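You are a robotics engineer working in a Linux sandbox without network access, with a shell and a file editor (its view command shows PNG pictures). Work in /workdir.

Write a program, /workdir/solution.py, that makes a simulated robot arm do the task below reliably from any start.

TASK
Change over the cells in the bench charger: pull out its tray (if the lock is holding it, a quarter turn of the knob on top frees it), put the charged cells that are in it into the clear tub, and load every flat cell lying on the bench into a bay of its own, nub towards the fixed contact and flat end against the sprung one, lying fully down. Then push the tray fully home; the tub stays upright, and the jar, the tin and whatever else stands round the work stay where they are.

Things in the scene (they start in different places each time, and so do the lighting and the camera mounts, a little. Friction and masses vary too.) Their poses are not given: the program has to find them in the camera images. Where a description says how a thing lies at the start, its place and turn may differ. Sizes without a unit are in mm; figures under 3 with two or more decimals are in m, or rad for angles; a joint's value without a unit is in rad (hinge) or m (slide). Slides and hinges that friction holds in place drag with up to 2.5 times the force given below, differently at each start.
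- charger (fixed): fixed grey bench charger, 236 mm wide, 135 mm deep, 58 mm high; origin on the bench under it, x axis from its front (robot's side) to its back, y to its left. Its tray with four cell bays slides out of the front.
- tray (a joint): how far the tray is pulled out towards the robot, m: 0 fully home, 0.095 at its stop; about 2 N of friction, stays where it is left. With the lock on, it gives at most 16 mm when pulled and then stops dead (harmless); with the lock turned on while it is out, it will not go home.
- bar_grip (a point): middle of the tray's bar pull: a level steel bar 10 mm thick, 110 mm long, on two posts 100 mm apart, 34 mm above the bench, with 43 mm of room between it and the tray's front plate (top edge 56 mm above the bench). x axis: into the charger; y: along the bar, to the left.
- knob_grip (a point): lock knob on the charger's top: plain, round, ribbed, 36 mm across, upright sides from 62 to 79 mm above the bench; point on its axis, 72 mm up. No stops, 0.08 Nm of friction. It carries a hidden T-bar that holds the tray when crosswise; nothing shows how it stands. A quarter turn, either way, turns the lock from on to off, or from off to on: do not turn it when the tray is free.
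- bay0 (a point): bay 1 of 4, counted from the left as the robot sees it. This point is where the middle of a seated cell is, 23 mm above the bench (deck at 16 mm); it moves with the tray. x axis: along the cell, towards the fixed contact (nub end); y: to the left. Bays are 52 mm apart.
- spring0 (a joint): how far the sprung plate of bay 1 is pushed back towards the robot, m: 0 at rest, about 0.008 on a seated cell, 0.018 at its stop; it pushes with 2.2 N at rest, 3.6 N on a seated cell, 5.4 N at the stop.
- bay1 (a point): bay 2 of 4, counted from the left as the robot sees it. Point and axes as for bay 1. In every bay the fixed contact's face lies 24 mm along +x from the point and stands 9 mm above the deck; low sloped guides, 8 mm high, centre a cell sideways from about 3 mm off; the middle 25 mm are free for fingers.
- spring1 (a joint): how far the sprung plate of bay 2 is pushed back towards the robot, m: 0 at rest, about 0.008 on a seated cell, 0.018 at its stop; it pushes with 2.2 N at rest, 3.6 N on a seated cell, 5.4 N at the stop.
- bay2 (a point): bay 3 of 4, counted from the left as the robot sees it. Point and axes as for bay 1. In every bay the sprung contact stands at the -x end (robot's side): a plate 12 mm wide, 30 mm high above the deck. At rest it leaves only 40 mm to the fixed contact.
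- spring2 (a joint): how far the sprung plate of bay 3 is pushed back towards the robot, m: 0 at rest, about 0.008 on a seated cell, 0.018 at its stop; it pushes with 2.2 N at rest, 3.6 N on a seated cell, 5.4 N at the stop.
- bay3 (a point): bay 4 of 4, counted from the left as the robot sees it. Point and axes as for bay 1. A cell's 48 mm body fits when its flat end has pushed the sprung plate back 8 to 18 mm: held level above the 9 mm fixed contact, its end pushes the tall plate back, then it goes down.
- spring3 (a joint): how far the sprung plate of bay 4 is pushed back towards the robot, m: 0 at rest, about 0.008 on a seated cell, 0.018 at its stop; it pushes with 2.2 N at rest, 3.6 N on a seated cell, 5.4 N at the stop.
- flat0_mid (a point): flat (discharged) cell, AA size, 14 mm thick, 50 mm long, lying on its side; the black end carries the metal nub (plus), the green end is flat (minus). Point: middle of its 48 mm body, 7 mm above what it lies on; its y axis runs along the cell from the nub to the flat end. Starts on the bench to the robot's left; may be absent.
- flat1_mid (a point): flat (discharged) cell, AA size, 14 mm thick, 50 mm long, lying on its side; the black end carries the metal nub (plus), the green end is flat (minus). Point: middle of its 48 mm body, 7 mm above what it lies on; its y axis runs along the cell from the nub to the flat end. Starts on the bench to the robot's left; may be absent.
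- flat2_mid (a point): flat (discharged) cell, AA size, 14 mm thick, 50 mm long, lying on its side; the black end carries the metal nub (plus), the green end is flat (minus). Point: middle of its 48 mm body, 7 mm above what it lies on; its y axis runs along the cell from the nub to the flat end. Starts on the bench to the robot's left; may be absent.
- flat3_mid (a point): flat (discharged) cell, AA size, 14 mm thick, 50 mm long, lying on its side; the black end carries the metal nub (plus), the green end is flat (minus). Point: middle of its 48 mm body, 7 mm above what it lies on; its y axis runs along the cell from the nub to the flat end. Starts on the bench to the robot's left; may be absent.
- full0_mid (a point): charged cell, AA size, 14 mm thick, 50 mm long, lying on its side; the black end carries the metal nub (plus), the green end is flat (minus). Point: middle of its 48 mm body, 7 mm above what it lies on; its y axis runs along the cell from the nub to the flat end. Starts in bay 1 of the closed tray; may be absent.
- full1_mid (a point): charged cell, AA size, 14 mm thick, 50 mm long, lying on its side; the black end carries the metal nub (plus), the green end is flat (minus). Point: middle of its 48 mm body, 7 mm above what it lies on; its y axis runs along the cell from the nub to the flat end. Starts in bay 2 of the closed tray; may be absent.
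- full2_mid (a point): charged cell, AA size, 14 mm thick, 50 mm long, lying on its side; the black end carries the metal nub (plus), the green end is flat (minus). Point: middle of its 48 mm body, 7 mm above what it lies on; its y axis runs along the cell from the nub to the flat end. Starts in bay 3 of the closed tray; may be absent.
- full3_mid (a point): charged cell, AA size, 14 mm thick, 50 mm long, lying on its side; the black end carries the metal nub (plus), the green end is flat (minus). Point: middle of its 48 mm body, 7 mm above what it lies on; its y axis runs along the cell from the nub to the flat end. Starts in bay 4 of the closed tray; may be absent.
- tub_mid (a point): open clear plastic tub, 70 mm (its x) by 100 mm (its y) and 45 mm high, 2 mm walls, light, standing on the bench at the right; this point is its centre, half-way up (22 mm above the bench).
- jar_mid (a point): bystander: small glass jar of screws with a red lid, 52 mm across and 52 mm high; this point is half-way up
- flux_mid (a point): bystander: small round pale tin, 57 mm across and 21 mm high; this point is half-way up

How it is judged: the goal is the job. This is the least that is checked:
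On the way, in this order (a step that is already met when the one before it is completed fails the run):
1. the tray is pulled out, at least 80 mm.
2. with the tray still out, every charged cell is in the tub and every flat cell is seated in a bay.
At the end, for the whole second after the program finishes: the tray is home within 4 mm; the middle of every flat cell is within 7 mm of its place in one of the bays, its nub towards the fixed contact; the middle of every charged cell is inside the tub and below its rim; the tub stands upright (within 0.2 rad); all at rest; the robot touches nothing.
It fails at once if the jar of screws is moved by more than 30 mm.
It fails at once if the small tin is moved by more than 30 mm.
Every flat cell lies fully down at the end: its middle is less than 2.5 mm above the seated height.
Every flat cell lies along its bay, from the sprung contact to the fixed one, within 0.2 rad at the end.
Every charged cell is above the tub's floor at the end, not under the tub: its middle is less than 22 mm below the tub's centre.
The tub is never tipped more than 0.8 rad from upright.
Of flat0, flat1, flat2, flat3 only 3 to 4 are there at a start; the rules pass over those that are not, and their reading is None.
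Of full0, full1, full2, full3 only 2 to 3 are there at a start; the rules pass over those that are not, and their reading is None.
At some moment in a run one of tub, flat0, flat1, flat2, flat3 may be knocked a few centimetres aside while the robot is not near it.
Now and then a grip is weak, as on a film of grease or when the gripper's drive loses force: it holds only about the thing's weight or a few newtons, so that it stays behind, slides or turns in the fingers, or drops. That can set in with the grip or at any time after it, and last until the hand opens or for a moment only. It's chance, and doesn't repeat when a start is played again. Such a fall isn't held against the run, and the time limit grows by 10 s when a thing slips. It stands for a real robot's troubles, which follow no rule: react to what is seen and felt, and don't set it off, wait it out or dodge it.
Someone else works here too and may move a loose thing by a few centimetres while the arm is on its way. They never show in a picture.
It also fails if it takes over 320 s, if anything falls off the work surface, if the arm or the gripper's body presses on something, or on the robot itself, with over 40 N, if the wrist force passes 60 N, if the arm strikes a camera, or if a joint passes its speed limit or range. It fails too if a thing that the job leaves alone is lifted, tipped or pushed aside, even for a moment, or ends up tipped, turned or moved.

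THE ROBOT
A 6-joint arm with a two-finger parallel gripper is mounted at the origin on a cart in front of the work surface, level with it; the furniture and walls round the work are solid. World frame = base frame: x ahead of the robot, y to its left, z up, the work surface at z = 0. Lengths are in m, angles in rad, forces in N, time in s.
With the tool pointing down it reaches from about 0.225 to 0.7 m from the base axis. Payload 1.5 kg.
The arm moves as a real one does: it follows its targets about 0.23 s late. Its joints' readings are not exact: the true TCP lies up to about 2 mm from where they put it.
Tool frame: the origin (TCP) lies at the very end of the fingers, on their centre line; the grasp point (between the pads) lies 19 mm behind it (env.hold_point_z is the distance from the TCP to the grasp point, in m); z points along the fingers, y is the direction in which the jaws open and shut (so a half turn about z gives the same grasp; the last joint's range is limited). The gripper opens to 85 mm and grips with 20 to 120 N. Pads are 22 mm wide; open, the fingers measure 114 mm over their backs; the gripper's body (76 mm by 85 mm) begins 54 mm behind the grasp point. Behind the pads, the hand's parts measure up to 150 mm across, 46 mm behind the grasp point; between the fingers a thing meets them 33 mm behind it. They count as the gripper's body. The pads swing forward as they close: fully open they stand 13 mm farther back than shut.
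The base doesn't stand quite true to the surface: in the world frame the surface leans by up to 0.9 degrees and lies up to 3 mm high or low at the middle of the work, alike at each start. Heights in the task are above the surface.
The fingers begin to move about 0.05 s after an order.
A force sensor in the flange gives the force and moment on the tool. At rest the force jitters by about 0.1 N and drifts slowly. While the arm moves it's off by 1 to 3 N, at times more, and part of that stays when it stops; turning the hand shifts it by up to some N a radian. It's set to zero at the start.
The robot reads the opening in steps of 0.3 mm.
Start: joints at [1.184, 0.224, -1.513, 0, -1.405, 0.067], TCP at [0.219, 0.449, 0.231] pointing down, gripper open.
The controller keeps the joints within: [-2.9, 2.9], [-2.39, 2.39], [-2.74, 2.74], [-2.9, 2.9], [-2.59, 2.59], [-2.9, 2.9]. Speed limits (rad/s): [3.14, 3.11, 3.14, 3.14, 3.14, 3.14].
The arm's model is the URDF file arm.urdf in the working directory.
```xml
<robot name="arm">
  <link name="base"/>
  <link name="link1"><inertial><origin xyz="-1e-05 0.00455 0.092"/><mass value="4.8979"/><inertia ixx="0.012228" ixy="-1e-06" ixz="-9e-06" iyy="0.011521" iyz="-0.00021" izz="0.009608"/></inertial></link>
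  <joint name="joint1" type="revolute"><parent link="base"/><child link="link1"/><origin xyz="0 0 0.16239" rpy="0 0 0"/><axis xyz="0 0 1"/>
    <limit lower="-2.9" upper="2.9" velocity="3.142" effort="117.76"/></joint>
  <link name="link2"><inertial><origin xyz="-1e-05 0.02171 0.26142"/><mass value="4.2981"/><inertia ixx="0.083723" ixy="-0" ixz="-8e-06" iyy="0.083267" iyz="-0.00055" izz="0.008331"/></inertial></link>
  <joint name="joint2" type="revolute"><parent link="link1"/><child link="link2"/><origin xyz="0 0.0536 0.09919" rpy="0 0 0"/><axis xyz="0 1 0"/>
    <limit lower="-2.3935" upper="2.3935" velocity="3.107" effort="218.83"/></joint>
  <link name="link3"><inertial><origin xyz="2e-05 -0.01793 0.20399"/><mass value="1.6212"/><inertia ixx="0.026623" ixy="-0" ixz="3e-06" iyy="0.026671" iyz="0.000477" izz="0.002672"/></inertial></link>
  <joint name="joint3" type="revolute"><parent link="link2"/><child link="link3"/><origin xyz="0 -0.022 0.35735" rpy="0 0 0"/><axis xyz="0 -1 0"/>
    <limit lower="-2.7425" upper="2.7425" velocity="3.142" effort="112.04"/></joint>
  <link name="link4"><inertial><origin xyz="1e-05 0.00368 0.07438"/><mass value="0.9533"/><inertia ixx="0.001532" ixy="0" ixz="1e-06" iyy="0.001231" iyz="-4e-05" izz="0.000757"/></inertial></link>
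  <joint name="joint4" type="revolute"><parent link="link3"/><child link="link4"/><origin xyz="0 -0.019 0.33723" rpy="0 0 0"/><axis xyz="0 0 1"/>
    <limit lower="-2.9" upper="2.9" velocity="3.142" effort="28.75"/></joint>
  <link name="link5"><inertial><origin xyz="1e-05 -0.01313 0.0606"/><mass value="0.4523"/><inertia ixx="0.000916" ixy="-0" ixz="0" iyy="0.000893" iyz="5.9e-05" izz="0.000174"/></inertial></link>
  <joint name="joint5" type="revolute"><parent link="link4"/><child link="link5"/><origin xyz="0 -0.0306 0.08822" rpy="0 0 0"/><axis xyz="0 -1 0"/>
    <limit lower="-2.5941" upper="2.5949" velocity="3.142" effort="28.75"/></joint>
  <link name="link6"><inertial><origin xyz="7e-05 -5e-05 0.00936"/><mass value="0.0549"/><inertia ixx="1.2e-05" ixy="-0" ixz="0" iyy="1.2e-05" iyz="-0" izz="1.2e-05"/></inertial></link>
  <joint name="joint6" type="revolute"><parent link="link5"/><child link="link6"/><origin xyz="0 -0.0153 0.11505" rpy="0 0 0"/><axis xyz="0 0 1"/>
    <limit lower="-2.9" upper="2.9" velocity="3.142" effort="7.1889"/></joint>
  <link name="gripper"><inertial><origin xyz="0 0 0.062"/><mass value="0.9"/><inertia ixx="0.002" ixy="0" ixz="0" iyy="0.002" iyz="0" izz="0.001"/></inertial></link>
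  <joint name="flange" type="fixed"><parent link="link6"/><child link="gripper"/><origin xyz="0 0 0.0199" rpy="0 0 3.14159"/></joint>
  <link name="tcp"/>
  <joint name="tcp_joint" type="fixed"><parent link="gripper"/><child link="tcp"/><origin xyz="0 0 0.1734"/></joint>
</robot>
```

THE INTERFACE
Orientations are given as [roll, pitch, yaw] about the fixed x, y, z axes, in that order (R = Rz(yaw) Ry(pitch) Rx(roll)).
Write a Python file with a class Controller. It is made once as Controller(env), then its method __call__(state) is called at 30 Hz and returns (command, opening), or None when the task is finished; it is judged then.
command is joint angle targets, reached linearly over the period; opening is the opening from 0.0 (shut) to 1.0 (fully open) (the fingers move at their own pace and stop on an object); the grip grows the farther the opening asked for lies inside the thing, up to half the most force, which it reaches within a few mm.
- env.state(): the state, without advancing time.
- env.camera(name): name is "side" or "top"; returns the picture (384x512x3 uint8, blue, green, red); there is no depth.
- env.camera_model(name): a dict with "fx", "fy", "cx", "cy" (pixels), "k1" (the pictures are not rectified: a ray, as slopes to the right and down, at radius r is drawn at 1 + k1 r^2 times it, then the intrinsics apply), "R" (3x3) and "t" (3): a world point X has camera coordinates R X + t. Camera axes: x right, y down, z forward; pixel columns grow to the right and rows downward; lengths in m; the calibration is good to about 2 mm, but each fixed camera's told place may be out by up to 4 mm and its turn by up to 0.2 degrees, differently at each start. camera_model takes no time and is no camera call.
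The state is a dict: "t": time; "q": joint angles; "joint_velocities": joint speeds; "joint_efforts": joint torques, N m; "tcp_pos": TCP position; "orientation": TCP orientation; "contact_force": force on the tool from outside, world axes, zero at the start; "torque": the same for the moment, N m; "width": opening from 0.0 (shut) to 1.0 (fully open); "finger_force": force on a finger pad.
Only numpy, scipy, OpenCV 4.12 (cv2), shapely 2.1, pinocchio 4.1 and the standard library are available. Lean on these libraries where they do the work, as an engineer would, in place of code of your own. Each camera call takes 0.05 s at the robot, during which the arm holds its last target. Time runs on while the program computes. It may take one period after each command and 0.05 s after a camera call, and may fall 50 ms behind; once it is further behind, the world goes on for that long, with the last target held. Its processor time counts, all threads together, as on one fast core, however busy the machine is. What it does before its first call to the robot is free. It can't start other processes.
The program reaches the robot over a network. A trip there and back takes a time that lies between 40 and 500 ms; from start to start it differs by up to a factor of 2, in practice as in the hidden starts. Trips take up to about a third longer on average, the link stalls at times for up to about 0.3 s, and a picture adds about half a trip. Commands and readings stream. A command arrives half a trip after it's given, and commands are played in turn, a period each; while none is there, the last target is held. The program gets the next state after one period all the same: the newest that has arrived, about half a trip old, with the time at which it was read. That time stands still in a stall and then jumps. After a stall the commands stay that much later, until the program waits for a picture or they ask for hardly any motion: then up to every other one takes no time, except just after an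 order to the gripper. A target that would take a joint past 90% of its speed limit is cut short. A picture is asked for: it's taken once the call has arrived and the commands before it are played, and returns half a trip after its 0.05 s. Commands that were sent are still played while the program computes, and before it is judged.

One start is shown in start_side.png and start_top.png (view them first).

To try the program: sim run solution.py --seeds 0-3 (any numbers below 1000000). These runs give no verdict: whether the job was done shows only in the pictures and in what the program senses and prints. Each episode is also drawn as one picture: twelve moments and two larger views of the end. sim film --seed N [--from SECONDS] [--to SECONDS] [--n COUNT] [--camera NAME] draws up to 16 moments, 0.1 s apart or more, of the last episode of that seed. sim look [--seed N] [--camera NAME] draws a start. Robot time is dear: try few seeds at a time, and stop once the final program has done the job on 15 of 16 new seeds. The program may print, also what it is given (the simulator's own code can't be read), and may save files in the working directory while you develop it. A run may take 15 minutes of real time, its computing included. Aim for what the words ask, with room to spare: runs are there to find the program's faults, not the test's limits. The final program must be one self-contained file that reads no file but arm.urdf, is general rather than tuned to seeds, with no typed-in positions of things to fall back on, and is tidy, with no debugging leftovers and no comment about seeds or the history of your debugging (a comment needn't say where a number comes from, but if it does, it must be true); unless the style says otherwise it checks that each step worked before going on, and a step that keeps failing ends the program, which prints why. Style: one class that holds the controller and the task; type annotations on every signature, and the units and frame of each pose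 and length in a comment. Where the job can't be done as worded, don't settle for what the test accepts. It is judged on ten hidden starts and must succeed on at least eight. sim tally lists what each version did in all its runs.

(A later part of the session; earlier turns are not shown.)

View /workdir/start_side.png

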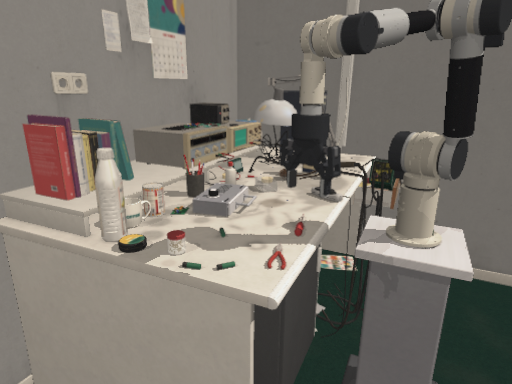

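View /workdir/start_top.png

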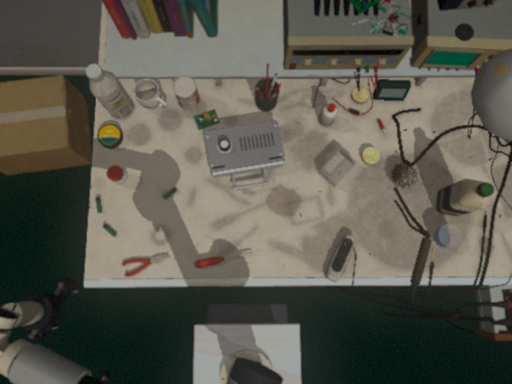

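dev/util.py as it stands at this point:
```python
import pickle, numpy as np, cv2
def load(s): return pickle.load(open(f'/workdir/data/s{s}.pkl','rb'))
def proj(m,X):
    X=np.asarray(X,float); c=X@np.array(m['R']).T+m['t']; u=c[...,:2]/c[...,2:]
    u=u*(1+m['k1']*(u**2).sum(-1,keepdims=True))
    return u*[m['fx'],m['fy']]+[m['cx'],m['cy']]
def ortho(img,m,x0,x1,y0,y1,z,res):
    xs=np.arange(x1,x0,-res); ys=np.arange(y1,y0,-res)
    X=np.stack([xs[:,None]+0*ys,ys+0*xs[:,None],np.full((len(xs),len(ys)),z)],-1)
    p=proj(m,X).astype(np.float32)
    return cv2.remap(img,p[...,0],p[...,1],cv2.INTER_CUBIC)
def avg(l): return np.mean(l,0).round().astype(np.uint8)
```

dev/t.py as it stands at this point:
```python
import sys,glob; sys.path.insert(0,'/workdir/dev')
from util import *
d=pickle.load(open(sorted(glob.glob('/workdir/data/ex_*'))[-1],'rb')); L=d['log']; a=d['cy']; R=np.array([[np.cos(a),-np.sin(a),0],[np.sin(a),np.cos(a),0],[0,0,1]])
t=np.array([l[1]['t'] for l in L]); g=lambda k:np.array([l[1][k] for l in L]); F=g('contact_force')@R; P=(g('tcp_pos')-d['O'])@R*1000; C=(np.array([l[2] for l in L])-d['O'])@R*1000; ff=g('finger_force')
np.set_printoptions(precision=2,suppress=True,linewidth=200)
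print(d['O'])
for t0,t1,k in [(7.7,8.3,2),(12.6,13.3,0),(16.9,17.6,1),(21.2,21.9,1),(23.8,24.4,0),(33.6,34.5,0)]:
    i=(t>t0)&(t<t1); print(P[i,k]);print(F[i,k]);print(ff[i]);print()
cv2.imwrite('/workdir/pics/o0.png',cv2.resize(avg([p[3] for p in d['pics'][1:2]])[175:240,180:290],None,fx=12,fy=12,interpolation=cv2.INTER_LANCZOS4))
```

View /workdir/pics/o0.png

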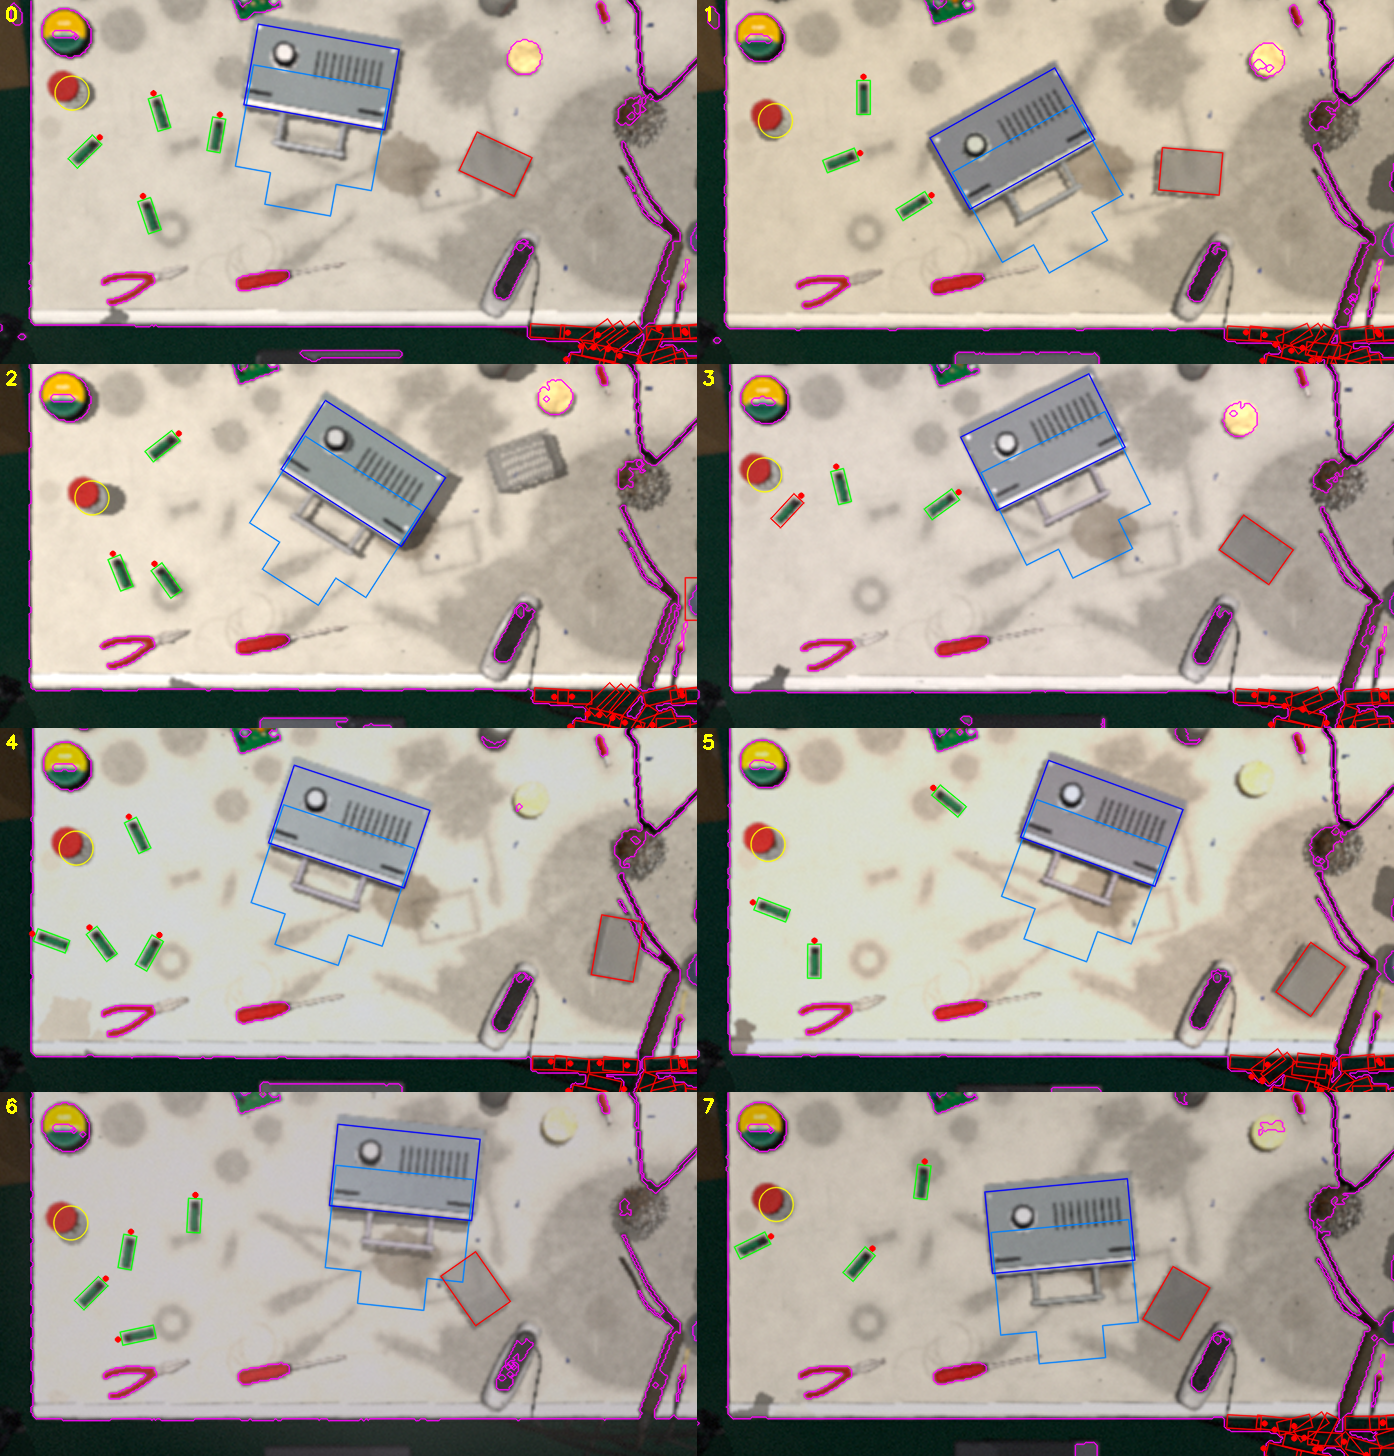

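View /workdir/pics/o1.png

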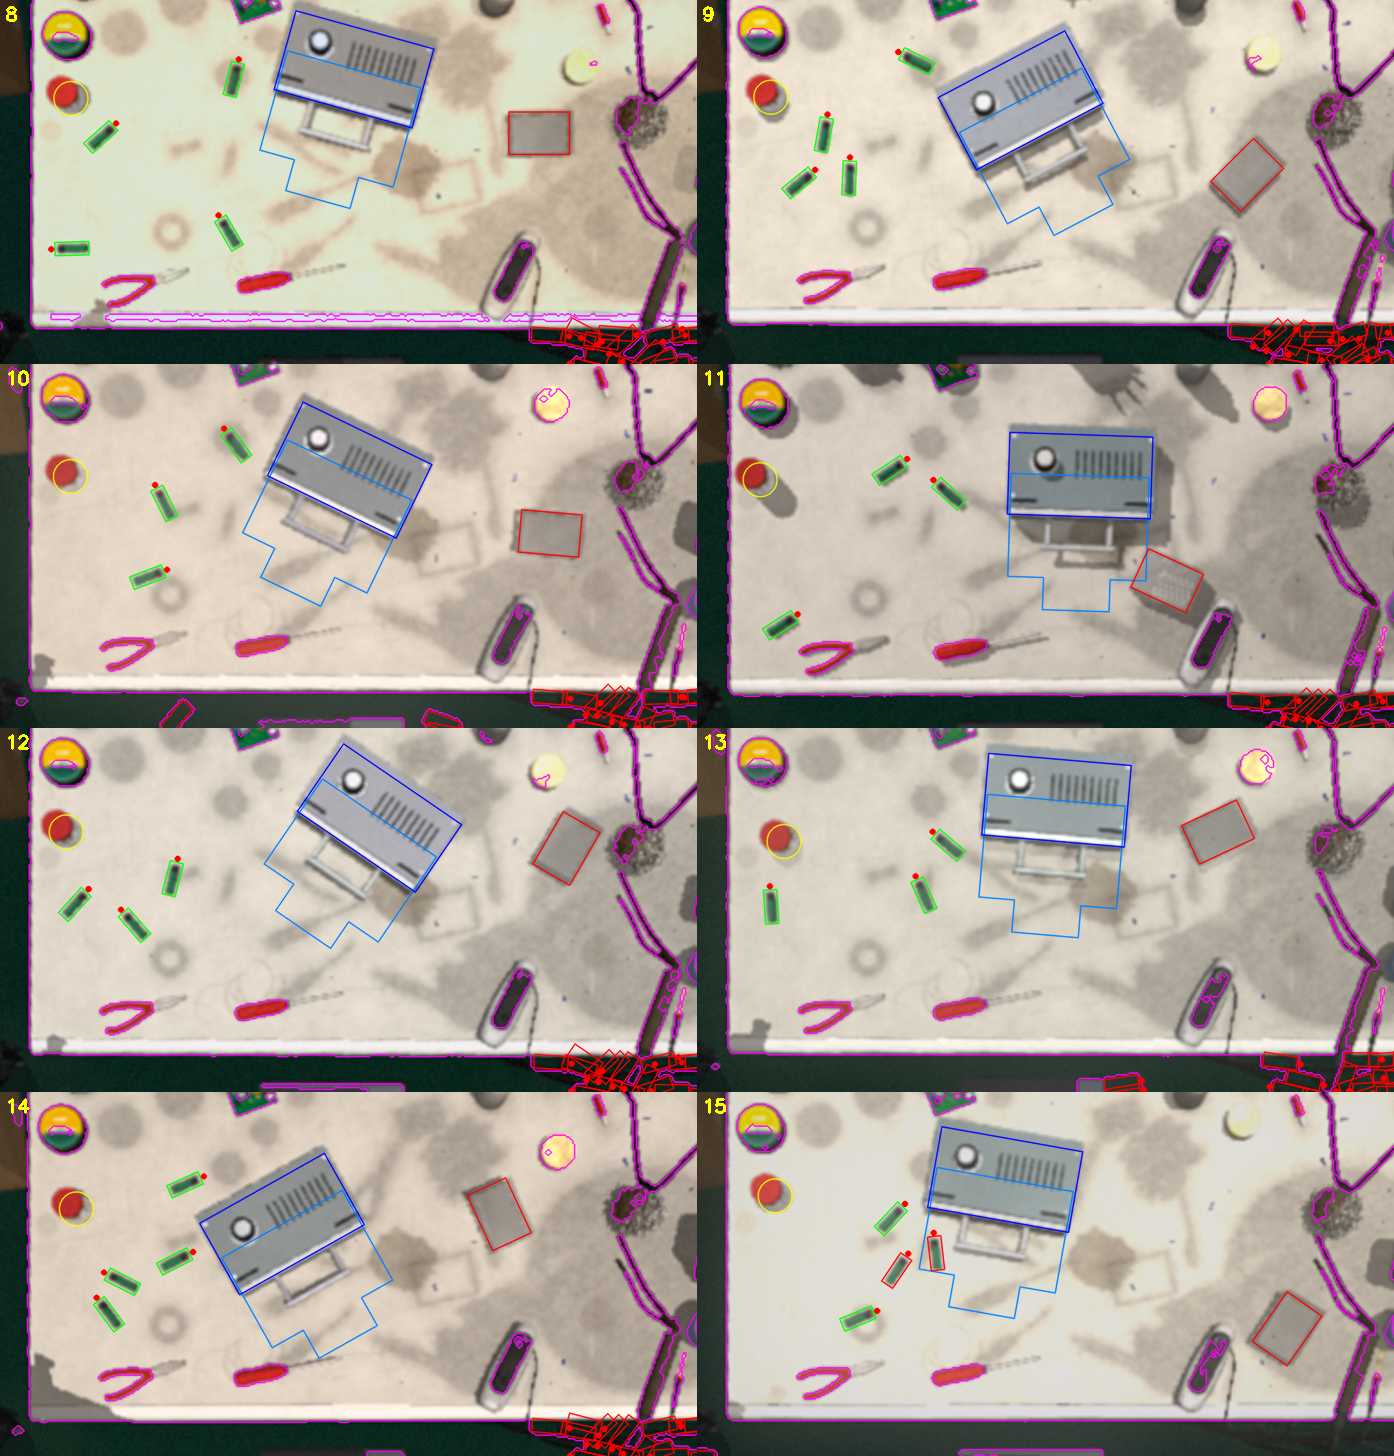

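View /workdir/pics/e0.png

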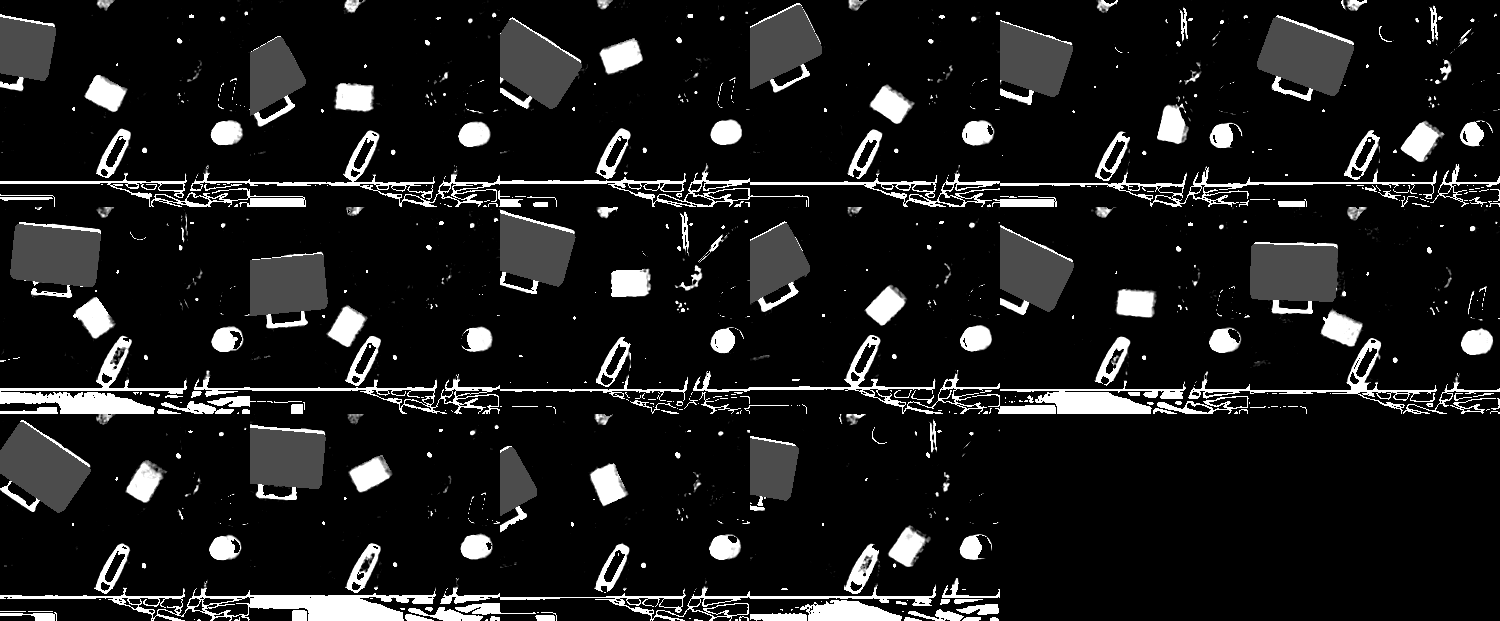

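```bash
cd /workdir; cat > dev/t.py <<'E'
import sys,glob; sys.path.insert(0,'/workdir/dev')
from util import *
d=pickle.load(open(sorted(glob.glob('/workdir/data/ex_*'))[-1],'rb'))
top=avg(d['pics'][1][2]); side=d['pics'][2][3]
S=cv2.resize(side[85:205,230:390],None,fx=7,fy=7,interpolation=cv2.INTER_LANCZOS4); T=cv2.resize(top[40:300,330:512],None,fx=3.2,fy=3.2,interpolation=cv2.INTER_LANCZOS4)
eye=-d['mt']['R'].T@d['mt']['t']
for p,col in [((0.55,-0.48),(0,0,255)),((0.42,-0.57),(0,255,0)),((0.30,-0.53),(255,0,0)),((0.78,-0.5),(0,255,255)),((0.8,-0.72),(255,0,255))]:
    P=np.array([*p,0]); u=(proj(d['mt'],P)+.5-[330,40])*3.2; cv2.circle(T,tuple(u.astype(int).tolist()),4,col,-1)
    for z in np.arange(0,0.36,0.05):
        X=eye+(P-eye)*(z-eye[2])/(0-eye[2]); u=(proj(d['ms'],X)+.5-[230,85])*7; cv2.circle(S,tuple(u.astype(int).tolist()),3,col,-1)
cv2.imwrite('/workdir/pics/o0.png',np.hstack([S[:832],T]))
E
python3 dev/t.py
```

View /workdir/pics/o0.png

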